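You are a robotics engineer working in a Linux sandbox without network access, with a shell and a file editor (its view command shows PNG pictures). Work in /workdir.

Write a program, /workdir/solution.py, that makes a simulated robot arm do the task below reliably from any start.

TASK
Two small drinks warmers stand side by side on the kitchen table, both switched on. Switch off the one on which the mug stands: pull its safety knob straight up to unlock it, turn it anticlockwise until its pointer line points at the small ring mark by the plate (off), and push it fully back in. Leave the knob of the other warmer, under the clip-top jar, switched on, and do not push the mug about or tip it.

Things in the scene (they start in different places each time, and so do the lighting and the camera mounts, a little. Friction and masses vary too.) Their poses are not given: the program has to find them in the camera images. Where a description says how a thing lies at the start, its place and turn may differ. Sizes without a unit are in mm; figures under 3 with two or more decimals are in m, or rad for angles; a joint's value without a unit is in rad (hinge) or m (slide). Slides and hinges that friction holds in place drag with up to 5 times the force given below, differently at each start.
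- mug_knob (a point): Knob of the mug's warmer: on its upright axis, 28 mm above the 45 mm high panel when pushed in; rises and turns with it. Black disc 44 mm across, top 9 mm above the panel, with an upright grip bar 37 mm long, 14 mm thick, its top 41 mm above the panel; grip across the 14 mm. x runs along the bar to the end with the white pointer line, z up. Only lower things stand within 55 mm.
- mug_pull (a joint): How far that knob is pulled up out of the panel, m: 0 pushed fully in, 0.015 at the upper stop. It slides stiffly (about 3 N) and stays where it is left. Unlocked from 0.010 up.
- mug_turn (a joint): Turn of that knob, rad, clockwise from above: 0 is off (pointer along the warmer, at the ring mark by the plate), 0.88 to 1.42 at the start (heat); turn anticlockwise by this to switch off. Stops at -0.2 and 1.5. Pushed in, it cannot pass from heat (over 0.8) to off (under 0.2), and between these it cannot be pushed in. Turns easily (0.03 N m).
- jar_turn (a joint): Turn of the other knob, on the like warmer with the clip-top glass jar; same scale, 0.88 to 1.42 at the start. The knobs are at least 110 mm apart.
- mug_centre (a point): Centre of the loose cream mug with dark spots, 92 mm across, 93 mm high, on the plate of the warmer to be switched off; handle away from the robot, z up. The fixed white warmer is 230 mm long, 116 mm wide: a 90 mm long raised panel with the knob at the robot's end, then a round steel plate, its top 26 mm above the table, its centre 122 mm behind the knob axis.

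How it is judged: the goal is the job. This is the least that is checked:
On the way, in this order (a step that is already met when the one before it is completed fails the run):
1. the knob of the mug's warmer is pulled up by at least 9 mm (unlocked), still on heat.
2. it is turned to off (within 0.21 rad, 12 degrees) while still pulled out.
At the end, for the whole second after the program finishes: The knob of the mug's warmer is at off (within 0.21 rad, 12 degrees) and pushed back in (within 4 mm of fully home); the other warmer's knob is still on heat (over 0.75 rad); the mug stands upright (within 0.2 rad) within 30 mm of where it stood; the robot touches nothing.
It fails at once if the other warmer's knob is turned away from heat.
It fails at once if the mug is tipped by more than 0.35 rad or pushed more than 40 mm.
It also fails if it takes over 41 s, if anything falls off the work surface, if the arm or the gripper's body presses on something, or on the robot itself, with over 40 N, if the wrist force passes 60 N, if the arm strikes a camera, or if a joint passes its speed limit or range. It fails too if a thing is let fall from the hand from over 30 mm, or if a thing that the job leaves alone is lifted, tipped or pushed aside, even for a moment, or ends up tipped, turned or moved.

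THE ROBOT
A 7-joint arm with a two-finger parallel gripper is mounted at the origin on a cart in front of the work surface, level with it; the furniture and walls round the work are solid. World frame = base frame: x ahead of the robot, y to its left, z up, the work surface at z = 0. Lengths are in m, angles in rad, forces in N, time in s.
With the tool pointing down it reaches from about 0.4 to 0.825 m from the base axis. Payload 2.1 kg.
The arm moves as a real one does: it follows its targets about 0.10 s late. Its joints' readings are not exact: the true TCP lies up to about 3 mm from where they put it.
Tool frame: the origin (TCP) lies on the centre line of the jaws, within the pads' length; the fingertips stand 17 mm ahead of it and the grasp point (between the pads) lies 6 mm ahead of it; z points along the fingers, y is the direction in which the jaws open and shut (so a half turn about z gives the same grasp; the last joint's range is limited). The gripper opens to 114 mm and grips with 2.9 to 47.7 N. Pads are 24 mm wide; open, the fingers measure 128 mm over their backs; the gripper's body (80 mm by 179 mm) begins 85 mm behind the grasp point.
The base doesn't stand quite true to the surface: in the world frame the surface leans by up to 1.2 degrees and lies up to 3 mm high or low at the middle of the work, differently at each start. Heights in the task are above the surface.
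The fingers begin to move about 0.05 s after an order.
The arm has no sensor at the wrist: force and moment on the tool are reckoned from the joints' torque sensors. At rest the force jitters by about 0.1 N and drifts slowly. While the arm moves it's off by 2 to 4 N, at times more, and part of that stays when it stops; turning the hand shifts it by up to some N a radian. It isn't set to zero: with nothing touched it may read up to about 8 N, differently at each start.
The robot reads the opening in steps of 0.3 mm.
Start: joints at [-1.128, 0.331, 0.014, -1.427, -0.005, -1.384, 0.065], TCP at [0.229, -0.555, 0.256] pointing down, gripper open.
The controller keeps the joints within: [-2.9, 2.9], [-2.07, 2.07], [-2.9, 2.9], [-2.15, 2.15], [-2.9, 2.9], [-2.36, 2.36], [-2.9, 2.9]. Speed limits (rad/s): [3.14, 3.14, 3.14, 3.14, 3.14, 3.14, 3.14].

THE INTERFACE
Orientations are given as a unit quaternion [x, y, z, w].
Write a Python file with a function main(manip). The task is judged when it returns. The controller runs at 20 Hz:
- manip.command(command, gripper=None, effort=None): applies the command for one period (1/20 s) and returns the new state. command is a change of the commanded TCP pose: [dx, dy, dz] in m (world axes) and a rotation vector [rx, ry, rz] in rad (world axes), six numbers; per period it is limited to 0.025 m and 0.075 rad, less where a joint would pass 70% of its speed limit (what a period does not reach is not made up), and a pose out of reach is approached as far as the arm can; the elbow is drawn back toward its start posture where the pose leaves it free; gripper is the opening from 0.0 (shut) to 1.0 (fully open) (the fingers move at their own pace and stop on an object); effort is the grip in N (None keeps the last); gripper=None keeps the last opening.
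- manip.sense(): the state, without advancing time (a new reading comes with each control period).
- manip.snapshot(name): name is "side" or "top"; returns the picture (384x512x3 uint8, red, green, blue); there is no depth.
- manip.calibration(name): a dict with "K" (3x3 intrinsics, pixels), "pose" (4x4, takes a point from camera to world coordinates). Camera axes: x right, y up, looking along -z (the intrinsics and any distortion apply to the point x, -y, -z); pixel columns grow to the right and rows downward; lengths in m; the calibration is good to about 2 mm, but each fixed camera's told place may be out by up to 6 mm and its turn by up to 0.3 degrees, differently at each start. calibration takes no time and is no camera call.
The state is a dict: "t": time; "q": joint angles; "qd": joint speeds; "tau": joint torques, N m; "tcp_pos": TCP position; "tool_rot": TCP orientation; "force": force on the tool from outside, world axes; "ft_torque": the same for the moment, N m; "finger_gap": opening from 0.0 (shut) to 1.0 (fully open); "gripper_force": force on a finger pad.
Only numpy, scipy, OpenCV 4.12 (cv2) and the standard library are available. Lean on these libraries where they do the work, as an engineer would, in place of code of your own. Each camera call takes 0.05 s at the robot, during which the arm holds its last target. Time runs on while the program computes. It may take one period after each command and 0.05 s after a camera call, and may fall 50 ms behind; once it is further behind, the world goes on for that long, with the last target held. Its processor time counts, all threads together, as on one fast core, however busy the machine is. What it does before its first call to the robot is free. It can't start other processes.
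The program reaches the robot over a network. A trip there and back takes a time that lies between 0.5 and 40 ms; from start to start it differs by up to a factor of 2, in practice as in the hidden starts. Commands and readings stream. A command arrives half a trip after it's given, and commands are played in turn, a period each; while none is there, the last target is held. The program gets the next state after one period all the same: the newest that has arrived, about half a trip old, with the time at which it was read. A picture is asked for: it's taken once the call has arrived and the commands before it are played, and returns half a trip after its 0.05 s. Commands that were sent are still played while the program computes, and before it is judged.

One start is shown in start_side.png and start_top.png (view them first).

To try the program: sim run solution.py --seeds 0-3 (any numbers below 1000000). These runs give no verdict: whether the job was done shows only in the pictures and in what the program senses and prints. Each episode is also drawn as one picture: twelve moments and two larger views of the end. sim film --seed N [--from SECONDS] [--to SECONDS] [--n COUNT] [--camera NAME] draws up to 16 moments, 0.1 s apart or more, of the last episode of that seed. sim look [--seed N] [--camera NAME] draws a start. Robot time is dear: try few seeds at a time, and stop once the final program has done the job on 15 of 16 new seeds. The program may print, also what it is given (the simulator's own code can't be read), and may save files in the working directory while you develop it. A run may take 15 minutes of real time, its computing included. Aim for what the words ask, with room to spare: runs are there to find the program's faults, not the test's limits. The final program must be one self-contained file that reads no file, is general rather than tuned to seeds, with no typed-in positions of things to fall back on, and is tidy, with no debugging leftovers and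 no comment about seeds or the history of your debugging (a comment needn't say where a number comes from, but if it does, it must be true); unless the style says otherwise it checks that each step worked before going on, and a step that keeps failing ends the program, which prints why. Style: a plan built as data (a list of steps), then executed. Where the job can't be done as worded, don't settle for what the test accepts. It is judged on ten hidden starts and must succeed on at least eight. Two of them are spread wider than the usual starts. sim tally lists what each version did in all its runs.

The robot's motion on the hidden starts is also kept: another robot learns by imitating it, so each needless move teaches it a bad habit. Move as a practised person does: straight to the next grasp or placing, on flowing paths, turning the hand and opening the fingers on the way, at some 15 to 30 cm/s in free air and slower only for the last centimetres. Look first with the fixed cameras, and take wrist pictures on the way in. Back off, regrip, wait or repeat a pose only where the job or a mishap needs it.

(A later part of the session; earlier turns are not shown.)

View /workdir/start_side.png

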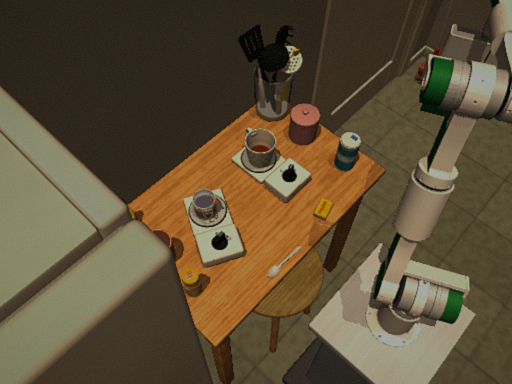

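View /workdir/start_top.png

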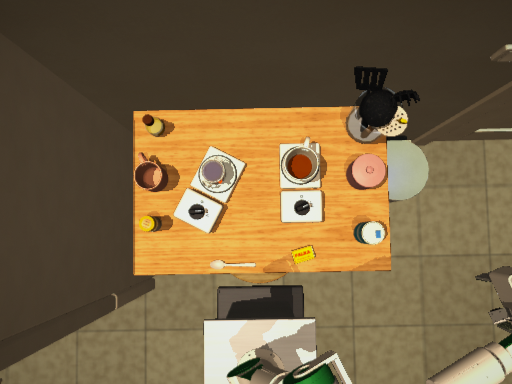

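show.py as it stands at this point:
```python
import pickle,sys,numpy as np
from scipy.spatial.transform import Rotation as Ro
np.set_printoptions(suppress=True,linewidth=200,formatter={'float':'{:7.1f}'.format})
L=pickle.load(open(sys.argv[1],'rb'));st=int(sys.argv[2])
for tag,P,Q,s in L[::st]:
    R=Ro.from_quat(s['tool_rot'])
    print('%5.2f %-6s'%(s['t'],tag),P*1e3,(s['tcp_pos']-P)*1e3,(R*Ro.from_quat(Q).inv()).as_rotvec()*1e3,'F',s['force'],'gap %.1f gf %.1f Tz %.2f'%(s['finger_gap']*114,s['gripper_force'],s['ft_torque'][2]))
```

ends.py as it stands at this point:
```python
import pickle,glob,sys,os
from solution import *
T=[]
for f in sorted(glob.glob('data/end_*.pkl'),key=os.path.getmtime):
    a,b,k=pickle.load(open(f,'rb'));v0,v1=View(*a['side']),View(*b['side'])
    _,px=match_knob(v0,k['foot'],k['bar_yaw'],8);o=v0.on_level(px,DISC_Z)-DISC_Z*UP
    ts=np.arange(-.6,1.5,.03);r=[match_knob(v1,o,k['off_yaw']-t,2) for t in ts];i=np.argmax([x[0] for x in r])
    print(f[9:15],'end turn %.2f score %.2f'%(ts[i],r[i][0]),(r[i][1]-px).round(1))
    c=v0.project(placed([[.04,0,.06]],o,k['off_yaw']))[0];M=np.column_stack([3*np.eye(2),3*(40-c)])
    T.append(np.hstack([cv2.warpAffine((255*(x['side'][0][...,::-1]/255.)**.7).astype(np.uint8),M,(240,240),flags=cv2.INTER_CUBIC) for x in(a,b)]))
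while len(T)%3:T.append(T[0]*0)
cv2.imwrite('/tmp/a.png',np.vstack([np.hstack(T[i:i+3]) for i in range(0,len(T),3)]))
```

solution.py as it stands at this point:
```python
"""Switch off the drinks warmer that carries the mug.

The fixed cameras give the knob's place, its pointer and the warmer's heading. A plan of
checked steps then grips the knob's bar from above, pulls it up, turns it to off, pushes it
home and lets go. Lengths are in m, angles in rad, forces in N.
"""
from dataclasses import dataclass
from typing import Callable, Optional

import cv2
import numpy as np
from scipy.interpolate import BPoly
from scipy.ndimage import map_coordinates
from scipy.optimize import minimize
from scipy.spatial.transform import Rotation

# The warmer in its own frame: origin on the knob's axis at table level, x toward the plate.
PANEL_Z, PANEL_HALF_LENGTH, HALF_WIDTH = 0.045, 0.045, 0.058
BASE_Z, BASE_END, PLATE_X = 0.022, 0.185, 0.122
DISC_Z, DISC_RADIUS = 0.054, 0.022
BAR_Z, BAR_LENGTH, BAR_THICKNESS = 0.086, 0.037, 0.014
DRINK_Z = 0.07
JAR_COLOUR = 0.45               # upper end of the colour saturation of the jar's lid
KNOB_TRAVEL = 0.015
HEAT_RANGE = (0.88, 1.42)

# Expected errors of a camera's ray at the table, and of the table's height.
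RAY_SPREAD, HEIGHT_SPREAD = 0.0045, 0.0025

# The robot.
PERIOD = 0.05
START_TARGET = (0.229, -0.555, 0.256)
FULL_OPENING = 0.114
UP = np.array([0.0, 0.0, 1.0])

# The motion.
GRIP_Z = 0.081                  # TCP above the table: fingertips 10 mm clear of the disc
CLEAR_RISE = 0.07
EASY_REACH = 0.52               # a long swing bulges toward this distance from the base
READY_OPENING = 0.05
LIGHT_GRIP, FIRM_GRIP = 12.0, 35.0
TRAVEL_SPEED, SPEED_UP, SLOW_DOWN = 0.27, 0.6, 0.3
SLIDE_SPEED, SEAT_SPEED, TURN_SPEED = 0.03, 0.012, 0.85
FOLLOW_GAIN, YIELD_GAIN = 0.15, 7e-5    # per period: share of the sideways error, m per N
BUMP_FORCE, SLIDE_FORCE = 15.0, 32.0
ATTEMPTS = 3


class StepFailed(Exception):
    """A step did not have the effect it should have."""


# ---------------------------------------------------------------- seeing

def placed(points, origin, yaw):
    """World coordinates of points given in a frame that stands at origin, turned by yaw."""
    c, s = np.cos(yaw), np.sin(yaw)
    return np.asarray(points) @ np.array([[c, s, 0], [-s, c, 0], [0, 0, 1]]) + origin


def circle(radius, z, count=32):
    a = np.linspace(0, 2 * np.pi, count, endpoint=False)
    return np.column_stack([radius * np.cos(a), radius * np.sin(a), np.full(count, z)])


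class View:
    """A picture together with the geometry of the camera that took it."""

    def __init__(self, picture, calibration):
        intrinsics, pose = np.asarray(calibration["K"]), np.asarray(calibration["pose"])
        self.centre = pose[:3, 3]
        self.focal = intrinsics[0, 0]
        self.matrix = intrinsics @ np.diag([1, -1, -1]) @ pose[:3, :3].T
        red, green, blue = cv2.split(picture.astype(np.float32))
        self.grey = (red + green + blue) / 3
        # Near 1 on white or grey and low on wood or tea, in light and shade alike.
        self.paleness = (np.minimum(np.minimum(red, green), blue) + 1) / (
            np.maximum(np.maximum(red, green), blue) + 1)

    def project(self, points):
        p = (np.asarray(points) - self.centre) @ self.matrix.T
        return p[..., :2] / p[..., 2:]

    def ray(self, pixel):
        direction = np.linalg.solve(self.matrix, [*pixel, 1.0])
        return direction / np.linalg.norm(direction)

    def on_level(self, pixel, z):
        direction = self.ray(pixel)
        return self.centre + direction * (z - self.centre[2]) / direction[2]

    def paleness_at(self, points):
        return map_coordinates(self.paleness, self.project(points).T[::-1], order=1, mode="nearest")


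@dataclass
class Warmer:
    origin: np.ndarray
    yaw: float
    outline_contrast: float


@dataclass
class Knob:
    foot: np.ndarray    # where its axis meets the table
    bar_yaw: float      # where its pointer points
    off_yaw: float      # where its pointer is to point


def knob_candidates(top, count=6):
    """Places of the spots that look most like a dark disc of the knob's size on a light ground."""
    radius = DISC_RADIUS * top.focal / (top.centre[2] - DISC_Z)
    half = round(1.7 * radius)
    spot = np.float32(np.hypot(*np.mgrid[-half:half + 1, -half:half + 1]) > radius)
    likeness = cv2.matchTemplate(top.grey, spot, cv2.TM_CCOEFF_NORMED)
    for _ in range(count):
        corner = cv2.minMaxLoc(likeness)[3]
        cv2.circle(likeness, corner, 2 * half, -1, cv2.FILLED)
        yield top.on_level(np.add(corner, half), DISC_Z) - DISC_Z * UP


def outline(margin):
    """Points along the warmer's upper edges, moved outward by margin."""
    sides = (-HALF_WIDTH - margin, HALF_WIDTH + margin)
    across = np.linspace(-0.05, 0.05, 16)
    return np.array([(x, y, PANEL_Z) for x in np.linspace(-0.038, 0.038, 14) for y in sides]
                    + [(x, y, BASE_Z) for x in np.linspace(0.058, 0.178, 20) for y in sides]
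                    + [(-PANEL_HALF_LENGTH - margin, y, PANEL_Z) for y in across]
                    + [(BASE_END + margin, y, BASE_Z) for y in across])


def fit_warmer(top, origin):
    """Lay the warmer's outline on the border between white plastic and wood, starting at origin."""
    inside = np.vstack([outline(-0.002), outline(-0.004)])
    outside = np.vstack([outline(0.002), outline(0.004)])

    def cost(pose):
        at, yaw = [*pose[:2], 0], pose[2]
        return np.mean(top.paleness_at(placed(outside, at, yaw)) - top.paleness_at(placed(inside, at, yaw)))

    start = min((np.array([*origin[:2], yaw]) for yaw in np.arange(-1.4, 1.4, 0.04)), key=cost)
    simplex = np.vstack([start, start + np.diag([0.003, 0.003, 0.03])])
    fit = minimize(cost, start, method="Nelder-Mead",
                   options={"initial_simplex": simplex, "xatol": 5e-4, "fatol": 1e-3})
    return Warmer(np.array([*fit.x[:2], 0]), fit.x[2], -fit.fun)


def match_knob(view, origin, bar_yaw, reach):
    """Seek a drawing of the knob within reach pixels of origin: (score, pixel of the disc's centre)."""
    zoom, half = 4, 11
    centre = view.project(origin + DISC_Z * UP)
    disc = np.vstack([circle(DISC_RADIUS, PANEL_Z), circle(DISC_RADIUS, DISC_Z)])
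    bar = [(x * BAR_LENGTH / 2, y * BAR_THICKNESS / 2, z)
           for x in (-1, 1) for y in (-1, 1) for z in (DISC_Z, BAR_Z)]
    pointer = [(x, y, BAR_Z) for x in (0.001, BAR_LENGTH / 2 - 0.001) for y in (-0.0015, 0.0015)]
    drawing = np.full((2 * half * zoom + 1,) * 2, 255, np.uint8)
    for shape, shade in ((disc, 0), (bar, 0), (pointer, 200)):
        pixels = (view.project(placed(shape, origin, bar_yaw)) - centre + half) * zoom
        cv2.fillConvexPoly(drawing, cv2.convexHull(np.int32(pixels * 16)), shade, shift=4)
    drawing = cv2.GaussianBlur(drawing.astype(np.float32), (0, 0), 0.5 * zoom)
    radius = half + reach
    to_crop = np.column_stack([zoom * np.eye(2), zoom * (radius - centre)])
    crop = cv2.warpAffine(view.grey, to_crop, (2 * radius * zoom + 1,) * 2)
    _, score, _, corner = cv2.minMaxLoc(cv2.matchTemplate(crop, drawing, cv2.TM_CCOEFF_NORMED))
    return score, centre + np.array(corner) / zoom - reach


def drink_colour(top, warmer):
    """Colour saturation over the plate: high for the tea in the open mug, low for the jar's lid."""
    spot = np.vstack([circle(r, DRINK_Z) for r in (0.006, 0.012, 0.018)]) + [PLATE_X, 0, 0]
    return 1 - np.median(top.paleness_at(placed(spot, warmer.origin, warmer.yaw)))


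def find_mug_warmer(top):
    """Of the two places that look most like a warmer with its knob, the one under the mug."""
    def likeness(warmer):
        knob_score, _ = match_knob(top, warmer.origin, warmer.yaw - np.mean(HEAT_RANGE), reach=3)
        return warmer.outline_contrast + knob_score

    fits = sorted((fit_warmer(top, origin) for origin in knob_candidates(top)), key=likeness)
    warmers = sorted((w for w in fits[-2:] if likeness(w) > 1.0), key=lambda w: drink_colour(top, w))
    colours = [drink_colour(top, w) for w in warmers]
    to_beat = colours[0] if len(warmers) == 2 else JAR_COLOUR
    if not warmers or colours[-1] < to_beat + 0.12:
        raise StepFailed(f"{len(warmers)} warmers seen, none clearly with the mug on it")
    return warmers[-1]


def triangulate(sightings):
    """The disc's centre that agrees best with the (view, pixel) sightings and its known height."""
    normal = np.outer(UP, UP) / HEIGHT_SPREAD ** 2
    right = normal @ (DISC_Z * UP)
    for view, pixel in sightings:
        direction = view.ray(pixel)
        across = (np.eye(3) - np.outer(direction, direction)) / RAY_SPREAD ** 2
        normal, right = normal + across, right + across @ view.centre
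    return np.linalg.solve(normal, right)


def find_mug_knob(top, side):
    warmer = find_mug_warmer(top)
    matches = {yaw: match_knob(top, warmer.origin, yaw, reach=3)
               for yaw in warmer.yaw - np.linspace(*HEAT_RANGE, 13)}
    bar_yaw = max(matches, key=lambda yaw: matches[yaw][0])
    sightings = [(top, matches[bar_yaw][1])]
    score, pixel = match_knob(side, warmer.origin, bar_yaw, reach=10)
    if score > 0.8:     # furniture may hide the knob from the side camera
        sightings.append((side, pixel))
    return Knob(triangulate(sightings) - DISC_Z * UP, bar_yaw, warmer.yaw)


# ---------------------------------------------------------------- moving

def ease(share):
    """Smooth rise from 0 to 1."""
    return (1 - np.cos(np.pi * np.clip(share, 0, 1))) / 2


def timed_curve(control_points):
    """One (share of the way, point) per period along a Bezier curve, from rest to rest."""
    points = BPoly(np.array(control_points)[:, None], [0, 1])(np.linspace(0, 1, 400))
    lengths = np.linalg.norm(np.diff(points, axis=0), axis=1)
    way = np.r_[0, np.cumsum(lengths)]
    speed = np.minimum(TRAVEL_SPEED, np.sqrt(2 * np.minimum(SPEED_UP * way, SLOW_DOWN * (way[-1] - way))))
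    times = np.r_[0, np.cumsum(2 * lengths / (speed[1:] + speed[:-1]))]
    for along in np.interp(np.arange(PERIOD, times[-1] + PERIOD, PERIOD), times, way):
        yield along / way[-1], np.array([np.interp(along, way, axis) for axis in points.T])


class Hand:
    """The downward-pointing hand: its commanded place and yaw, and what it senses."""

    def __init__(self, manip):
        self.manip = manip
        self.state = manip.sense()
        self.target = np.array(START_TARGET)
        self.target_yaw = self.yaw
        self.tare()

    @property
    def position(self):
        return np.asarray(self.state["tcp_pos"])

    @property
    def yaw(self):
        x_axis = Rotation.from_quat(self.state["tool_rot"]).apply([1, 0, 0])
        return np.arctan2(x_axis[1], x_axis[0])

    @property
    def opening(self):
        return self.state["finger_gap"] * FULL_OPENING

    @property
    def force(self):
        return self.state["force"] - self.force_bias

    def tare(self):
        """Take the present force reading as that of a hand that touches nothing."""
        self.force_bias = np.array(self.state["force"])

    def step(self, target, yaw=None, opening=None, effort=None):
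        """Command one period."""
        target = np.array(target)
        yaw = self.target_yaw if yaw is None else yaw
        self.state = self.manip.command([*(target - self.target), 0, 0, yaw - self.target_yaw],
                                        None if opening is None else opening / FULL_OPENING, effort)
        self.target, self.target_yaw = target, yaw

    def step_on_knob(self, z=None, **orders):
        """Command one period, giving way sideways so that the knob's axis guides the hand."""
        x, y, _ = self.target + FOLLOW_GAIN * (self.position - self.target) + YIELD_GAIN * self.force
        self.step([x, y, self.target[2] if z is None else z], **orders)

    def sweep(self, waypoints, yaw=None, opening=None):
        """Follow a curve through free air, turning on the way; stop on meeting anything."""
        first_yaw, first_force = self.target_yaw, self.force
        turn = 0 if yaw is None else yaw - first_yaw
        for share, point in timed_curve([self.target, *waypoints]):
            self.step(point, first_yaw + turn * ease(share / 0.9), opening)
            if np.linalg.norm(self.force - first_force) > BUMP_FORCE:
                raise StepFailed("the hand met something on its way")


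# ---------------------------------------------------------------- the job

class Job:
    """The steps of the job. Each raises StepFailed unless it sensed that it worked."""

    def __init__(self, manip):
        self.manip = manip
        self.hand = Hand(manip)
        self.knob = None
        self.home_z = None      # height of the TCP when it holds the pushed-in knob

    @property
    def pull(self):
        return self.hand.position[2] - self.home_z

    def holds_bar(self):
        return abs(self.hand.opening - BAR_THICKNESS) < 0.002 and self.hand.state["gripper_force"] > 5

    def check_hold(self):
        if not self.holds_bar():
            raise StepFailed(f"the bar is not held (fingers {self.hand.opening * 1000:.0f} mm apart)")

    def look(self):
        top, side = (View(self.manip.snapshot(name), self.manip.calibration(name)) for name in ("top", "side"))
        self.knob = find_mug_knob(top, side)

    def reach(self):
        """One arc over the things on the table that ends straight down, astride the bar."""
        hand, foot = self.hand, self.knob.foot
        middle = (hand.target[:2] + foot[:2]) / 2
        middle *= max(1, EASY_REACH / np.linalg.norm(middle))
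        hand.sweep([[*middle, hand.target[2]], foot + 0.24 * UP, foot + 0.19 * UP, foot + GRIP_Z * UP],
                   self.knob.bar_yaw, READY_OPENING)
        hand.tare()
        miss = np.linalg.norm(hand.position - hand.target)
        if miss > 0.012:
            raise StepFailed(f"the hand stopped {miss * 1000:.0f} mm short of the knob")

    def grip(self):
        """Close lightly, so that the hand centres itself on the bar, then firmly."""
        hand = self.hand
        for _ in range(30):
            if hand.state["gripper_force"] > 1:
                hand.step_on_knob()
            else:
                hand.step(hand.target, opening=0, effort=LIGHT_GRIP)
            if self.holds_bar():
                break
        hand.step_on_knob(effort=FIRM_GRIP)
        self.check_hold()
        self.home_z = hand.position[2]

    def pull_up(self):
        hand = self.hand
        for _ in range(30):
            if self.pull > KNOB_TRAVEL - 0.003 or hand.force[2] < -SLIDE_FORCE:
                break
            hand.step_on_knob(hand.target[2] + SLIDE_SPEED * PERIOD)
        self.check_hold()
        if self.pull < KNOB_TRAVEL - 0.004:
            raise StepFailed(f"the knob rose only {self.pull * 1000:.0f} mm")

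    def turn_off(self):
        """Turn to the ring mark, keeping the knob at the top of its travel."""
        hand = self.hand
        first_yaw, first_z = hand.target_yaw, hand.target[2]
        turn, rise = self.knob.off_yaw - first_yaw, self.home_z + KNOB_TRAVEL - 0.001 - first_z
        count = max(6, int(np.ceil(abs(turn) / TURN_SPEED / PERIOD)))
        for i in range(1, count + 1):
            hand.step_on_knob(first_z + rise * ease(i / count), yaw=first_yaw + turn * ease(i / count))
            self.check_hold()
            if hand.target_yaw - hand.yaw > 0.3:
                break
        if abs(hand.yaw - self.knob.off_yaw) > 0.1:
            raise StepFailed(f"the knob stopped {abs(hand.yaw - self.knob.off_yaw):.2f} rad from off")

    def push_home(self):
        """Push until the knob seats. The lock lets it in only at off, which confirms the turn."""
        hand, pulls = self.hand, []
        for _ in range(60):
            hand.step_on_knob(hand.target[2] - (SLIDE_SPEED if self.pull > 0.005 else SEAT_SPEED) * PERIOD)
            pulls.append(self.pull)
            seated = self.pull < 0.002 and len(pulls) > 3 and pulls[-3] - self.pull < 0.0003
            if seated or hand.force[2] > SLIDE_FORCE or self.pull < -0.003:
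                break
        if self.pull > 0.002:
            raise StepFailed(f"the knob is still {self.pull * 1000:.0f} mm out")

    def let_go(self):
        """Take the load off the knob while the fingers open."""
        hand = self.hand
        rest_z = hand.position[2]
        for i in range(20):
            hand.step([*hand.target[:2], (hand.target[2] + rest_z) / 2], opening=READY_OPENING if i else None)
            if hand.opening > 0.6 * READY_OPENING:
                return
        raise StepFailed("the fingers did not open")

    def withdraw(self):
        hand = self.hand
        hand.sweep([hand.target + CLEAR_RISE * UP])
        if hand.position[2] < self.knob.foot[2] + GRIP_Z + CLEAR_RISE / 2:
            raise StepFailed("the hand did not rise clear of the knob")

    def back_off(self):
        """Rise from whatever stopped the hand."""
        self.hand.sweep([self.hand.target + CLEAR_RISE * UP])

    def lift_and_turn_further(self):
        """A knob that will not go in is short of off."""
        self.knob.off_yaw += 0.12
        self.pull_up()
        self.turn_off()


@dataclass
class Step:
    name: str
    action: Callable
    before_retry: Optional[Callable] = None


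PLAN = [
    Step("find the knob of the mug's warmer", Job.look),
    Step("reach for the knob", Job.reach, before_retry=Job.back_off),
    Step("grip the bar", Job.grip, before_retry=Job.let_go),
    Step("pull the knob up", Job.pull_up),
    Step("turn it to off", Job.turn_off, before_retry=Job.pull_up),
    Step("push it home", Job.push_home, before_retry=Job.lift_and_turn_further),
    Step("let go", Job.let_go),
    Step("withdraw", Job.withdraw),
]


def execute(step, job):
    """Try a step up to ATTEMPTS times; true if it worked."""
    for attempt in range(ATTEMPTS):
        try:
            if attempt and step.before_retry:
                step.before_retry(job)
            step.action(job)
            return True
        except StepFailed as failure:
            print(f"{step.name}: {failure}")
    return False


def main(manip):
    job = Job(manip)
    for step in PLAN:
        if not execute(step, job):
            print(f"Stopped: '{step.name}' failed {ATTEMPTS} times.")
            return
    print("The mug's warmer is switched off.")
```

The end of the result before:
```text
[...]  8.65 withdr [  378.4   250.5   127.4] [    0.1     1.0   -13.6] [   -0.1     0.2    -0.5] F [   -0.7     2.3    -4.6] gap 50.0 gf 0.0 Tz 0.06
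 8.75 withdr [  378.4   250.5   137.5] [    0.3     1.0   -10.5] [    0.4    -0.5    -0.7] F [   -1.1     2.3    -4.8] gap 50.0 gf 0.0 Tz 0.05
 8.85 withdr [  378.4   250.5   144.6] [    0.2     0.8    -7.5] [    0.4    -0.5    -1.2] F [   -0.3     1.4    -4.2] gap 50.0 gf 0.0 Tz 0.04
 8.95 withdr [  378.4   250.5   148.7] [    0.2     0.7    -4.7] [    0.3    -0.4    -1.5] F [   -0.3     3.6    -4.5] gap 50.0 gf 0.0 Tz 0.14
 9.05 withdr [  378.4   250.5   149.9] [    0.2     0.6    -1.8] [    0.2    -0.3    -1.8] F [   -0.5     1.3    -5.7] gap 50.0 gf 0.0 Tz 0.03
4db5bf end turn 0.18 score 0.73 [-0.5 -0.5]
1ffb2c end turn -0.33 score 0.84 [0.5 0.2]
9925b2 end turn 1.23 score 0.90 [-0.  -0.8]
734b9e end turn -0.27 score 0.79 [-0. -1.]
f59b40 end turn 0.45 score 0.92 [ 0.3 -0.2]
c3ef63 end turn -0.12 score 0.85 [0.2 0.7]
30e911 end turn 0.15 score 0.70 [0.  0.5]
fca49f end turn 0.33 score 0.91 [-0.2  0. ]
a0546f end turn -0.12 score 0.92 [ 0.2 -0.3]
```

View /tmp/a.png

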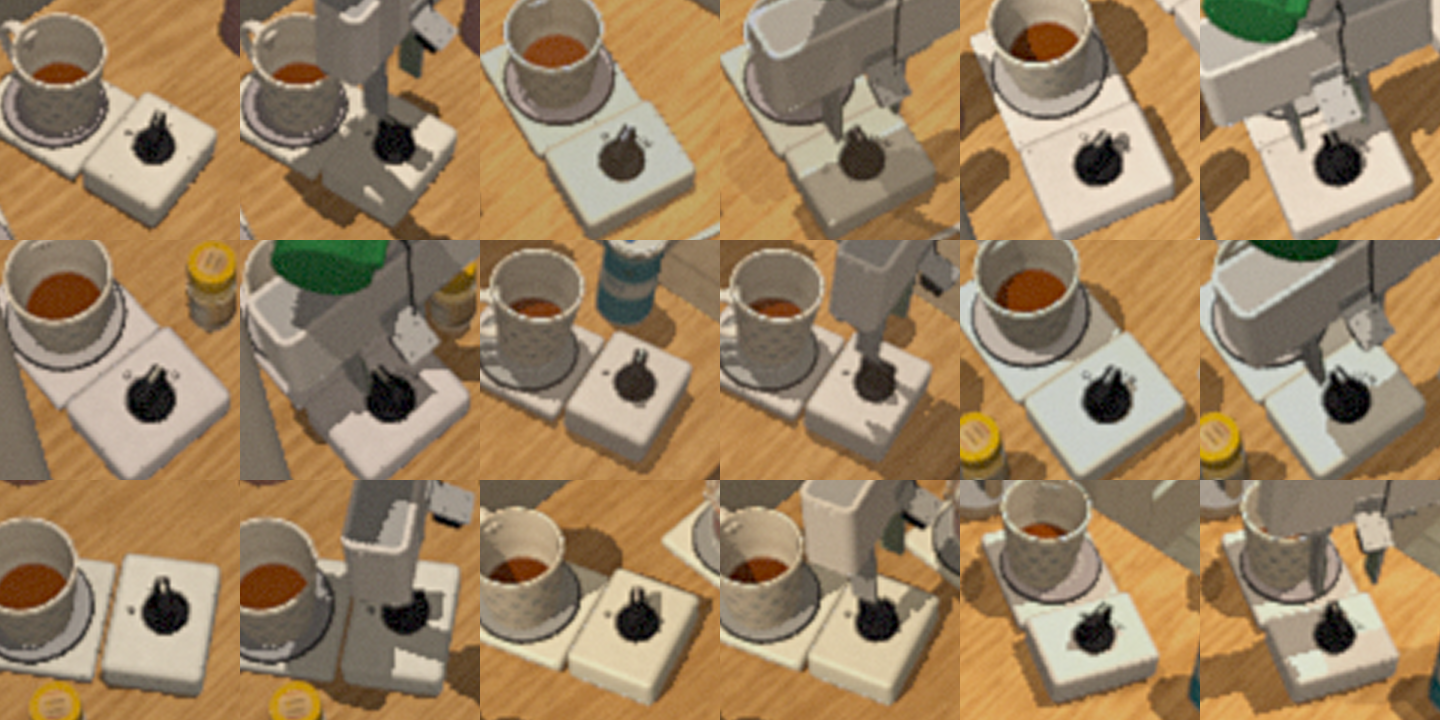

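```bash
cd /workdir; sed -i 's|first_z + rise \* ease(i / count), yaw|first_z + rise * ease(2 * i / count), yaw|' solution.py
python - <<'E'
s=open('tail.py').read()
s=s.replace("    last={","    TAG[0]='away';j.hand.sweep([j.hand.target+[0,0,.15],[.4,-.3,.28],[.3,-.45,.28]],-1.0)\n    last={")
s+='''    v0,v1=View(*first['top']),View(*last['top']);m=find_mug_warmer(v0)
    for w in sorted((fit_warmer(v0,o) for o in knob_candidates(v0)),key=lambda w:-w.outline_contrast)[:2]:
        ts=np.arange(-.5,1.6,.02)
        print('mug' if np.allclose(w.origin,m.origin) else 'jar',[round(float(ts[np.argmax([match_knob(v,w.origin,w.yaw-t,3)[0] for t in ts])]),2) for v in(v0,v1)])
'''
open('tail.py','w').write(s)
E
rm data/end_*; cat solution.py tail.py > dev.py; for s in 2 141 117 183; do sim run dev.py --seeds $s | grep -v -e printed -e '1 run'; done
python - <<'E'
import pickle,glob
from solution import *
T=[]
for f in glob.glob('data/end_*.pkl'):
    a,b,k=pickle.load(open(f,'rb'));c=View(*a['top']).project(placed([[.055,0,.05]],k['foot'],k['off_yaw']))[0];M=np.column_stack([4.5*np.eye(2),4.5*(48-c)])
    T.append(np.vstack([cv2.warpAffine(x['top'][0][...,::-1].copy(),M,(432,432),flags=cv2.INTER_CUBIC) for x in(a,b)]))
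cv2.imwrite('/tmp/a.png',np.hstack(T))
E
```

View /tmp/a.png

```text
seed 2: ran (13.88 s, 0.5 s of it while the program computed)
  peaks (forces smoothed over 0.04 s; joint_speed as a share of its limit): {'wrist_N': 23.82, 'joint_speed': 0.42}
    The mug's warmer is switched off.
    9925b2 foot [ 0.427  0.21  -0.   ] off -0.39 turn 1.06 grip err [-5.3 -1.2 -1.6] pull in turn 15.3..15.4 seated -0.3 gap 14.1
    jar [1.16, 1.16]
    mug [1.06, -0.14]
seed 2 drawn, picture: /workdir/pics/film_27_2.png
seed 141: ran (11.9 s, 0.55 s of it while the program computed)
  peaks (forces smoothed over 0.04 s; joint_speed as a share of its limit): {'wrist_N': 24.3, 'joint_speed': 0.4}
    The mug's warmer is switched off.
    1c6d4c foot [ 0.446 -0.14   0.   ] off -0.18 turn 1.19 grip err [ 5.8  2.  -0.9] pull in turn 13.5..15.2 seated -0.4 gap 14.1
    jar [0.92, 0.92]
    mug [1.18, 0.1]
seed 141 drawn, picture: /workdir/pics/film_28_141.png
seed 117: ran (14.02 s, 0.51 s of it while the program computed)
  peaks (forces smoothed over 0.04 s; joint_speed as a share of its limit): {'wrist_N': 25.43, 'joint_speed': 0.41}
    The mug's warmer is switched off.
    88a3a5 foot [0.419 0.189 0.   ] off -0.13 turn 1.19 grip err [ 3.2  0.6 -0.9] pull in turn 14.4..15.3 seated -0.4 gap 14.1
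    jar [1.2, 1.08]
    mug [1.22, 0.16]
seed 117 drawn, picture: /workdir/pics/film_29_117.png
seed 183: ran (11.82 s, 0.53 s of it while the program computed)
  peaks (forces smoothed over 0.04 s; joint_speed as a share of its limit): {'wrist_N': 16.42, 'joint_speed': 0.39}
    The mug's warmer is switched off.
    dfd088 foot [ 0.549 -0.146  0.   ] off -0.06 turn 0.97 grip err [ 0.5  1.9 -1.4] pull in turn 14.7..15.2 seated -0.3 gap 14.1
    jar [1.34, 1.34]
    mug [1.0, -0.04]
seed 183 drawn, picture: /workdir/pics/film_30_183.png
```

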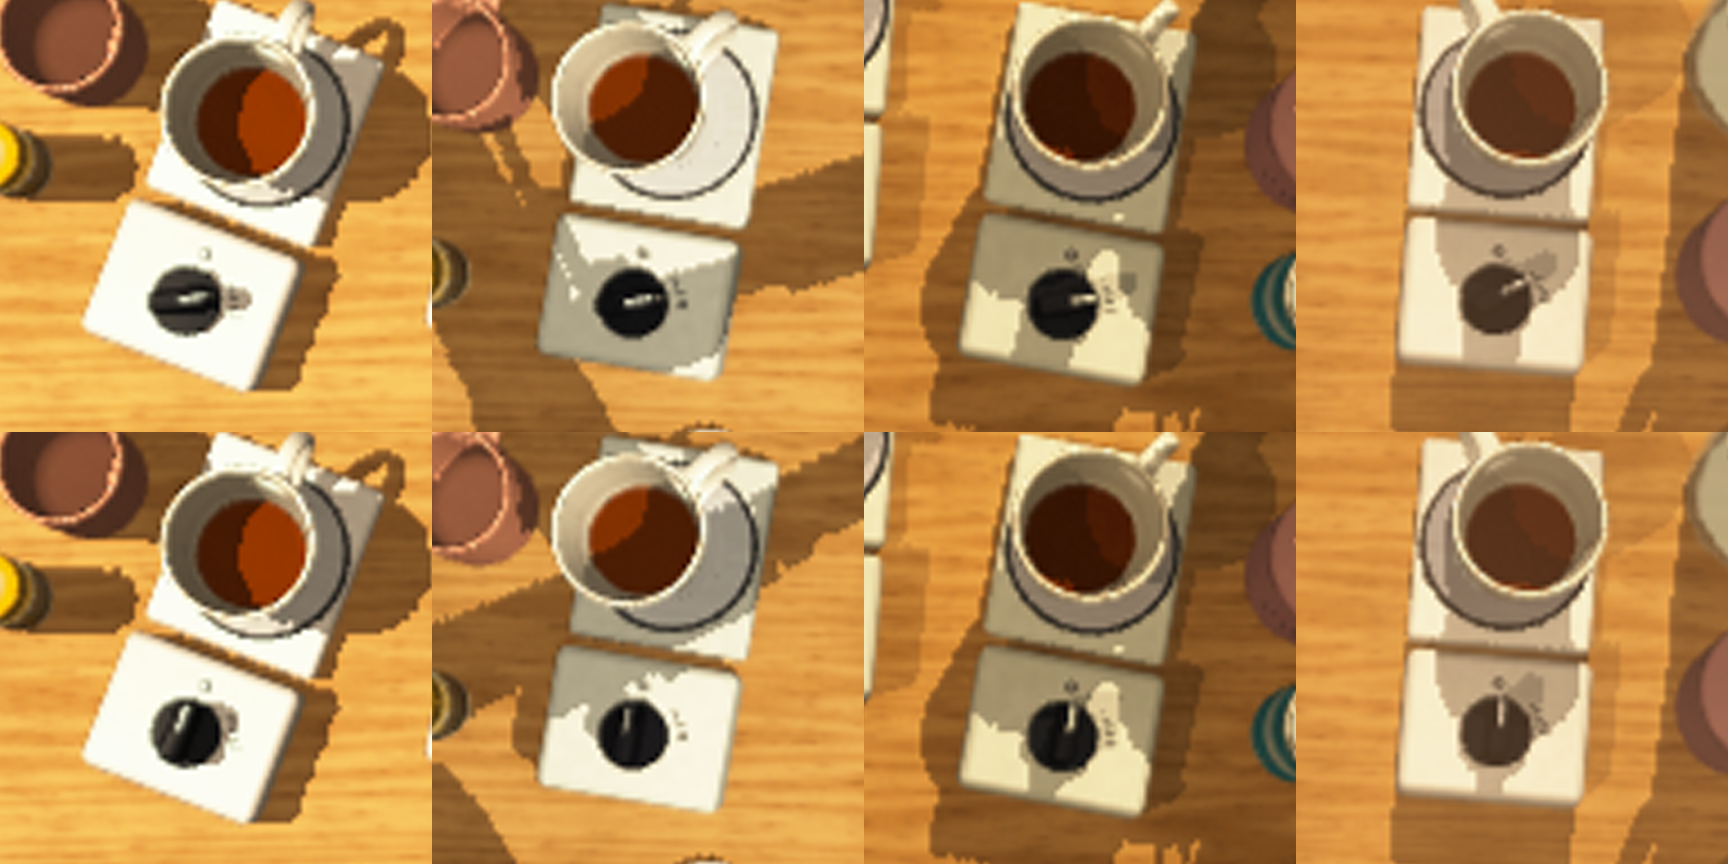

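```bash
cd /workdir; cat > t5.py <<'E'
import pickle,glob
from solution import *
def samp(v,P): return map_coordinates(v.grey,v.project(P).reshape(-1,2).T[::-1],order=3).reshape(P.shape[:-1])
def line(v,o,yaw):
    best=[]
    for t in np.arange(-.4,.4,.01):
        best.append((max(samp(v,placed([(x+.009,y,BAR_Z) for x in np.linspace(-.006,.005,9)],o,yaw)@np.eye(3)*0+placed(placed([(x,0,0) for x in np.linspace(-.006,.005,9)],[.009,y,BAR_Z],-t),o,yaw)).mean() for y in np.arange(-.004,.004,.0004)),t))
    return max(best)[1]
for f in glob.glob('data/end_*.pkl'):
    a,b,k=pickle.load(open(f,'rb'));v=View(*b['top']);w=find_mug_warmer(v)
    o=v.on_level(match_knob(v,w.origin,w.yaw,3)[1],DISC_Z)-DISC_Z*UP
    c=v.project(o+BAR_Z*UP).round().astype(int);v.grey=v.grey.copy()
    import scipy.ndimage as nd
    X,Y=np.meshgrid(np.linspace(-.002,.0165,38),np.linspace(-.006,.006,25));g=samp(v,placed(np.stack([X,Y,X*0+BAR_Z],-1),o,w.yaw))
    g=np.clip(g-np.median(g)-.25*(g.max()-np.median(g)),0,None)[:,8:-4];x=X[0,8:-4];yc=(g*Y[:,8:-4]).sum(0)/(g.sum(0)+1e-9)
    print(f[9:15],'pointer slope %.3f'%-np.polyfit(x,yc,1,w=g.sum(0))[0],'yaw refit diff %.3f'%(w.yaw-k['off_yaw']))
E=[]
for f in glob.glob('data/cap_*.pkl'):
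    v=View(*pickle.load(open(f,'rb'))['top']);w=find_mug_warmer(v)
    o=v.on_level(match_knob(v,w.origin,w.yaw-1.15,3)[1],DISC_Z)-DISC_Z*UP
    X,Y=np.meshgrid(np.linspace(.027,.038,12),np.linspace(-.009,.009,19));g=samp(v,placed(np.stack([X,Y,X*0+PANEL_Z],-1),o,w.yaw));g=np.clip(np.median(g)-g-8,0,None)
    E.append(np.arctan2((g*Y).sum(),(g*X).sum()))
print('ring bearing vs fitted heading',np.round(E,2))
E
python t5.py; for f in data/log_{9925b2,1c6d4c,88a3a5}.pkl; do python show.py $f 1 | grep -B1 let_go | cut -c1-170; echo; done
```

```text
9925b2 pointer slope -0.005 yaw refit diff 0.000
88a3a5 pointer slope -0.095 yaw refit diff -0.001
1c6d4c pointer slope -0.088 yaw refit diff 0.000
dfd088 pointer slope -0.043 yaw refit diff -0.000
ring bearing vs fitted heading [ 0.01 -0.   -0.01 -0.02 -0.02 -0.01  0.   -0.01  0.03 -0.02 -0.01 -0.02
 -0.    0.01 -0.    0.02]
 7.53 push_h [  416.8   207.6    69.5] [    3.8     0.4     9.4] [    1.2    -8.8    -9.1] F [   -8.3    -0.9    20.7] gap 14.1 gf 34.9 Tz -0.28
 7.58 let_go [  416.8   207.6    74.3] [    3.8     0.4     4.7] [    1.2    -9.1    -9.0] F [   -8.8    -0.9    21.8] gap 14.1 gf 34.9 Tz -0.31
 7.63 let_go [  416.8   207.6    76.6] [    3.8     0.4     2.5] [    1.6    -9.3    -9.1] F [   -7.3    -0.9    12.5] gap 14.1 gf 34.9 Tz -0.30
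 7.68 let_go [  416.8   207.6    77.8] [    4.3     0.9     1.0] [    3.7   -11.4    -6.0] F [   -0.8     0.2    -3.7] gap 16.1 gf 0.0 Tz -0.10
 7.73 let_go [  416.8   207.6    78.4] [    5.0     2.6     1.2] [    5.7   -13.2    -1.4] F [    0.6    -0.1    -3.1] gap 21.2 gf 0.0 Tz -0.04
 7.78 let_go [  416.8   207.6    78.7] [    4.4     4.3     1.2] [    6.9   -13.2     1.4] F [   -0.3     0.9    -3.4] gap 27.6 gf 0.0 Tz -0.09
 7.83 let_go [  416.8   207.6    78.8] [    2.4     4.5     1.0] [    5.6    -8.8     2.6] F [    0.6     1.0    -3.2] gap 34.2 gf 0.0 Tz 0.05

 6.60 push_h [  454.5  -136.1    73.7] [    1.0     1.3     6.3] [    0.5     0.0    -2.0] F [   -0.6    -2.0    25.9] gap 14.1 gf 35.0 Tz 0.92
 6.65 let_go [  454.5  -136.1    76.8] [    1.0     1.3     3.1] [    0.2    -0.2    -1.9] F [   -0.7    -1.7    27.7] gap 14.1 gf 35.0 Tz 0.91
 6.70 let_go [  454.5  -136.1    78.4] [    1.0     1.3     1.6] [    0.3    -0.5    -2.0] F [    0.2    -2.1    23.1] gap 14.1 gf 35.0 Tz 0.92
 6.75 let_go [  454.5  -136.1    79.2] [    1.3     0.4    -0.4] [   -1.9    -3.1     2.2] F [    2.5    -6.7    -0.5] gap 16.1 gf 0.0 Tz 1.03
 6.80 let_go [  454.5  -136.1    79.6] [    1.1    -1.3    -0.3] [   -3.6    -4.0     1.2] F [    1.8    -7.1     2.4] gap 21.2 gf 0.0 Tz 0.96
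 6.85 let_go [  454.5  -136.1    79.8] [   -1.0    -1.5    -0.9] [   -1.5     0.7    -2.1] F [    1.6    -6.6    -0.3] gap 27.6 gf 0.0 Tz 0.97
 6.90 let_go [  454.5  -136.1    79.9] [   -3.3    -1.6    -0.8] [   -0.3     6.8    -3.7] F [    0.6    -6.7     1.2] gap 34.2 gf 0.0 Tz 1.00

 7.70 push_h [  419.0   188.3    73.0] [    1.2    -1.2     6.9] [   -2.6    -1.6    -5.8] F [   -6.4     4.2    21.2] gap 14.1 gf 35.0 Tz -0.37
 7.75 let_go [  419.0   188.3    76.5] [    1.2    -1.2     3.4] [   -2.5    -2.0    -5.7] F [   -6.3     4.5    23.5] gap 14.1 gf 35.0 Tz -0.38
 7.80 let_go [  419.0   188.3    78.2] [    1.2    -1.2     1.8] [   -2.1    -2.3    -5.8] F [   -5.9     4.5    18.2] gap 14.1 gf 35.0 Tz -0.38
 7.85 let_go [  419.0   188.3    79.0] [    1.2    -0.8    -0.0] [    0.0    -3.3     1.5] F [    1.3     7.8    -2.3] gap 16.1 gf 0.0 Tz -0.28
 7.90 let_go [  419.0   188.3    79.5] [    1.6     0.9     0.1] [    2.0    -5.4     6.0] F [    2.6     8.4    -0.1] gap 21.2 gf 0.0 Tz -0.27
 7.95 let_go [  419.0   188.3    79.7] [    0.6     2.7    -0.3] [    2.7    -4.8     7.3] F [    1.1     7.4    -3.6] gap 27.6 gf 0.0 Tz -0.26
 8.00 let_go [  419.0   188.3    79.8] [   -1.2     2.4    -0.5] [    0.5    -0.3     7.1] F [    0.9     7.9    -2.3] gap 34.2 gf 0.0 Tz -0.28
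```

```bash
cd /workdir; python - <<'E'
import pickle,glob,numpy as np
for t in('reach','withdr'):
  o=[]
  for f in glob.glob('data/log_*'):
    F=np.array([s['force'] for g,_,_,s in pickle.load(open(f,'rb')) if g==t]);o.append(np.linalg.norm(F-F[0],axis=1).max())
  print(t,np.round(o,1))
s=open('solution.py').read()
def rep(a,b):
    global s
    assert s.count(a)==1,a
    s=s.replace(a,b)
rep('''        middle *= max(1, EASY_REACH / np.linalg.norm(middle))
''','''        radius, span = np.linalg.norm(middle), np.linalg.norm(hand.target[:2] - foot[:2])
        middle *= 1 + np.clip(EASY_REACH - radius, 0, span / 4) / radius
''')
rep("BUMP_FORCE, SLIDE_FORCE = 15.0","BUMP_FORCE, SLIDE_FORCE = 20.0")
rep("keeping the knob at the top of its travel","keeping the knob near the top of its travel")
open('solution.py','w').write(s)
E
sim run solution.py --seeds 1000-1007 | grep -v -e printed
```

```text
reach [5.3 3.2 3.9 4.8 5.5 4.9 5.5 6.6 5.5 4.3 6.1 4.6]
withdr [3.1 3.2 4.2 3.9 4.2 4.4 4.5 4.2 3.5 2.5 3.5 4.5]
seed 1000: ran (9.19 s, 0.07 s of it while the program computed)
  peaks (forces smoothed over 0.04 s; joint_speed as a share of its limit): {'wrist_N': 24.64, 'joint_speed': 0.42}
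    The mug's warmer is switched off.
seed 1001: ran (9.65 s, 0.07 s of it while the program computed)
  peaks (forces smoothed over 0.04 s; joint_speed as a share of its limit): {'wrist_N': 18.47, 'joint_speed': 0.4}
    The mug's warmer is switched off.
seed 1002: ran (8.34 s, 0.07 s of it while the program computed)
  peaks (forces smoothed over 0.04 s; joint_speed as a share of its limit): {'wrist_N': 21.49, 'joint_speed': 0.41}
    The mug's warmer is switched off.
seed 1003: ran (10.0 s, 0.07 s of it while the program computed)
  peaks (forces smoothed over 0.04 s; joint_speed as a share of its limit): {'wrist_N': 18.58, 'joint_speed': 0.41}
    The mug's warmer is switched off.
seed 1004: ran (10.29 s, 0.07 s of it while the program computed)
  peaks (forces smoothed over 0.04 s; joint_speed as a share of its limit): {'wrist_N': 28.41, 'joint_speed': 0.4}
    The mug's warmer is switched off.
seed 1005: ran (9.4 s, 0.07 s of it while the program computed)
  peaks (forces smoothed over 0.04 s; joint_speed as a share of its limit): {'wrist_N': 18.99, 'joint_speed': 0.4}
    The mug's warmer is switched off.
seed 1006: ran (9.0 s, 0.07 s of it while the program computed)
  peaks (forces smoothed over 0.04 s; joint_speed as a share of its limit): {'wrist_N': 23.88, 'joint_speed': 0.42}
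    The mug's warmer is switched off.
seed 1007: ran (8.93 s, 0.07 s of it while the program computed)
  peaks (forces smoothed over 0.04 s; joint_speed as a share of its limit): {'wrist_N': 19.78, 'joint_speed': 0.41}
    The mug's warmer is switched off.
seed 1000 drawn, picture: /workdir/pics/film_38_1000.png
seed 1001 drawn, picture: /workdir/pics/film_38_1001.png
seed 1002 drawn, picture: /workdir/pics/film_38_1002.png
seed 1003 drawn, picture: /workdir/pics/film_38_1003.png
seed 1004 drawn, picture: /workdir/pics/film_38_1004.png
seed 1005 drawn, picture: /workdir/pics/film_38_1005.png
seed 1006 drawn, picture: /workdir/pics/film_38_1006.png
seed 1007 drawn, picture: /workdir/pics/film_38_1007.png
8 run
```

```bash
cd /workdir; sim run solution.py --seeds 1008-1015 | grep -v -e printed -e drawn; sim tally | tail -3
python - <<'E'
import cv2,glob,numpy as np
T=[]
for s in range(1000,1016):
    im=cv2.imread(glob.glob(f'pics/film_*_{s}.png')[0]);t=cv2.resize(im[780:1080,740:1060],None,fx=1.5,fy=1.5,interpolation=cv2.INTER_CUBIC)
    cv2.putText(t,str(s),(5,20),0,.7,(0,255,0),2);T.append(t)
cv2.imwrite('/tmp/a.png',np.vstack([np.hstack(T[i:i+4]) for i in range(0,16,4)]))
E
```

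View /tmp/a.png

```text
seed 1008: ran (8.99 s, 0.07 s of it while the program computed)
  peaks (forces smoothed over 0.04 s; joint_speed as a share of its limit): {'wrist_N': 15.87, 'joint_speed': 0.4}
    The mug's warmer is switched off.
seed 1009: ran (9.68 s, 0.07 s of it while the program computed)
  peaks (forces smoothed over 0.04 s; joint_speed as a share of its limit): {'wrist_N': 19.52, 'joint_speed': 0.4}
    The mug's warmer is switched off.
seed 1010: ran (9.21 s, 0.08 s of it while the program computed)
  peaks (forces smoothed over 0.04 s; joint_speed as a share of its limit): {'wrist_N': 21.02, 'joint_speed': 0.4}
    The mug's warmer is switched off.
seed 1011: ran (9.19 s, 0.07 s of it while the program computed)
  peaks (forces smoothed over 0.04 s; joint_speed as a share of its limit): {'wrist_N': 20.1, 'joint_speed': 0.4}
    The mug's warmer is switched off.
seed 1012: ran (9.19 s, 0.07 s of it while the program computed)
  peaks (forces smoothed over 0.04 s; joint_speed as a share of its limit): {'wrist_N': 20.7, 'joint_speed': 0.41}
    The mug's warmer is switched off.
seed 1013: ran (9.94 s, 0.07 s of it while the program computed)
  peaks (forces smoothed over 0.04 s; joint_speed as a share of its limit): {'wrist_N': 23.38, 'joint_speed': 0.4}
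    The mug's warmer is switched off.
seed 1014: ran (8.94 s, 0.07 s of it while the program computed)
  peaks (forces smoothed over 0.04 s; joint_speed as a share of its limit): {'wrist_N': 20.65, 'joint_speed': 0.4}
    The mug's warmer is switched off.
seed 1015: ran (9.15 s, 0.07 s of it while the program computed)
  peaks (forces smoothed over 0.04 s; joint_speed as a share of its limit): {'wrist_N': 24.06, 'joint_speed': 0.41}
    The mug's warmer is switched off.
8 run
version 5, dev.py: 6 runs, on seeds 135,138,143,148,167,193; peak wrist force 27 N, highest fall 0 mm, largest shift of a thing to be left alone 0 mm
version 6, dev.py: 4 runs, on seeds 2,117,141,183; peak wrist force 25 N, highest fall 0 mm, largest shift of a thing to be left alone 0 mm
version 7, solution.py as it stands: 16 runs, on seeds 1000-1015; peak wrist force 28 N, highest fall 0 mm, largest shift of a thing to be left alone 0 mm
```

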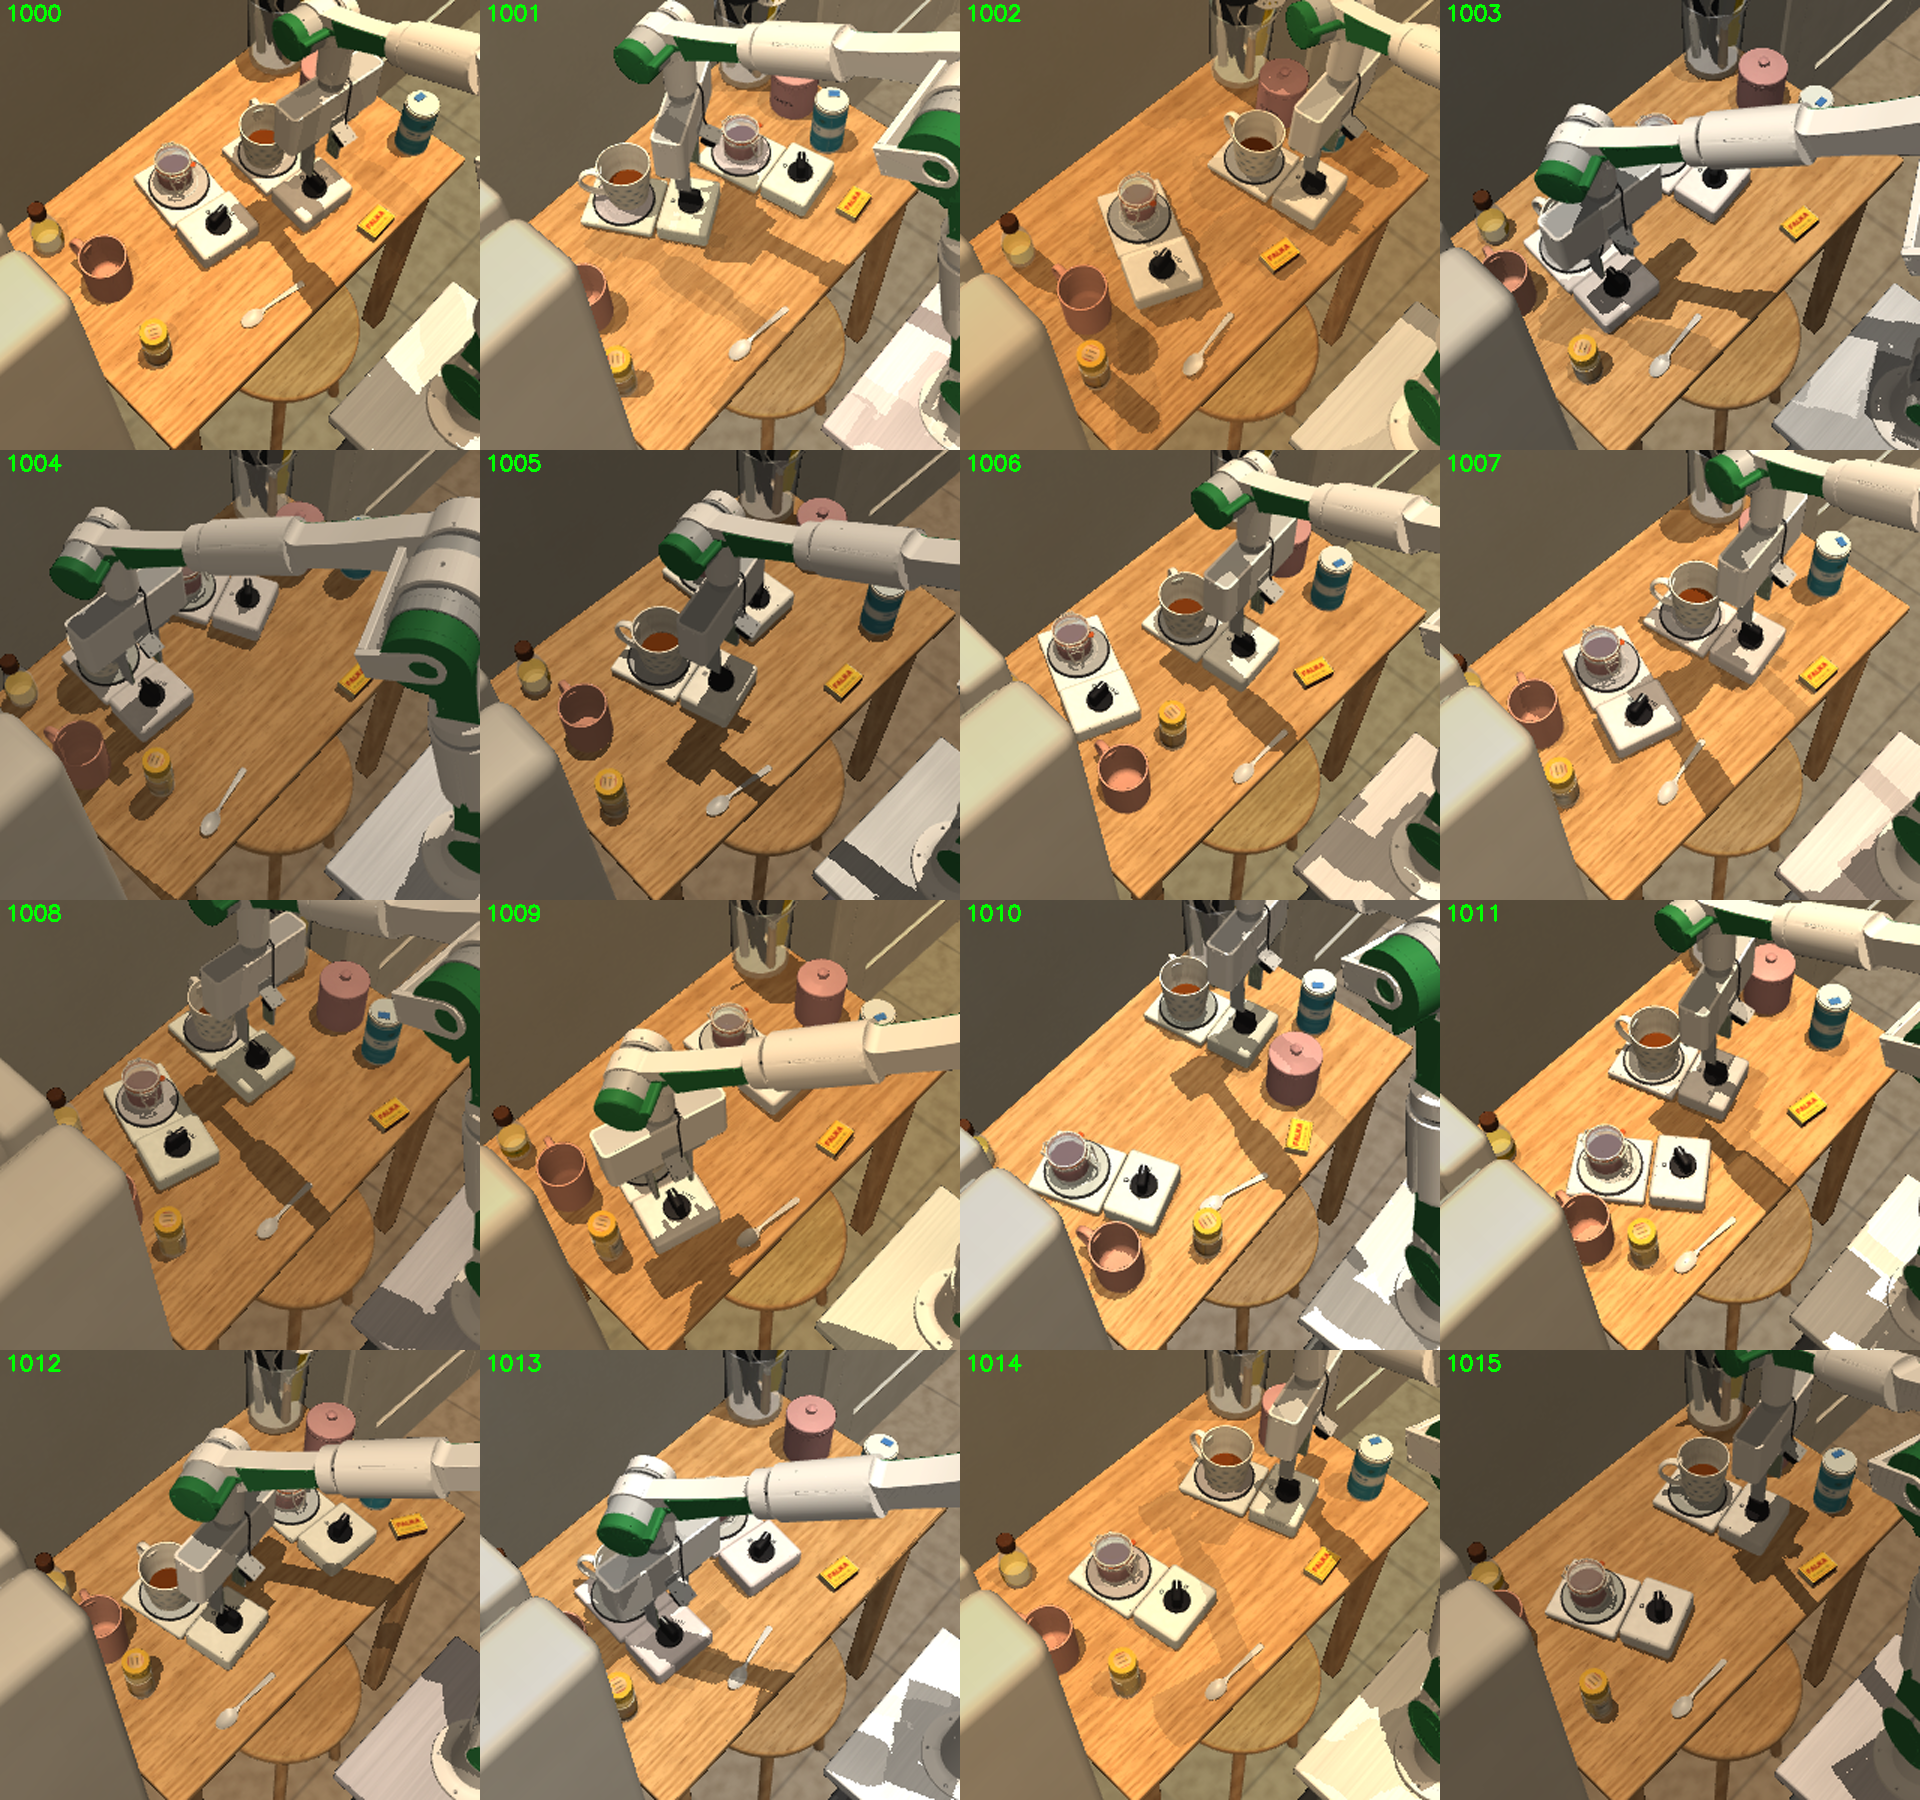

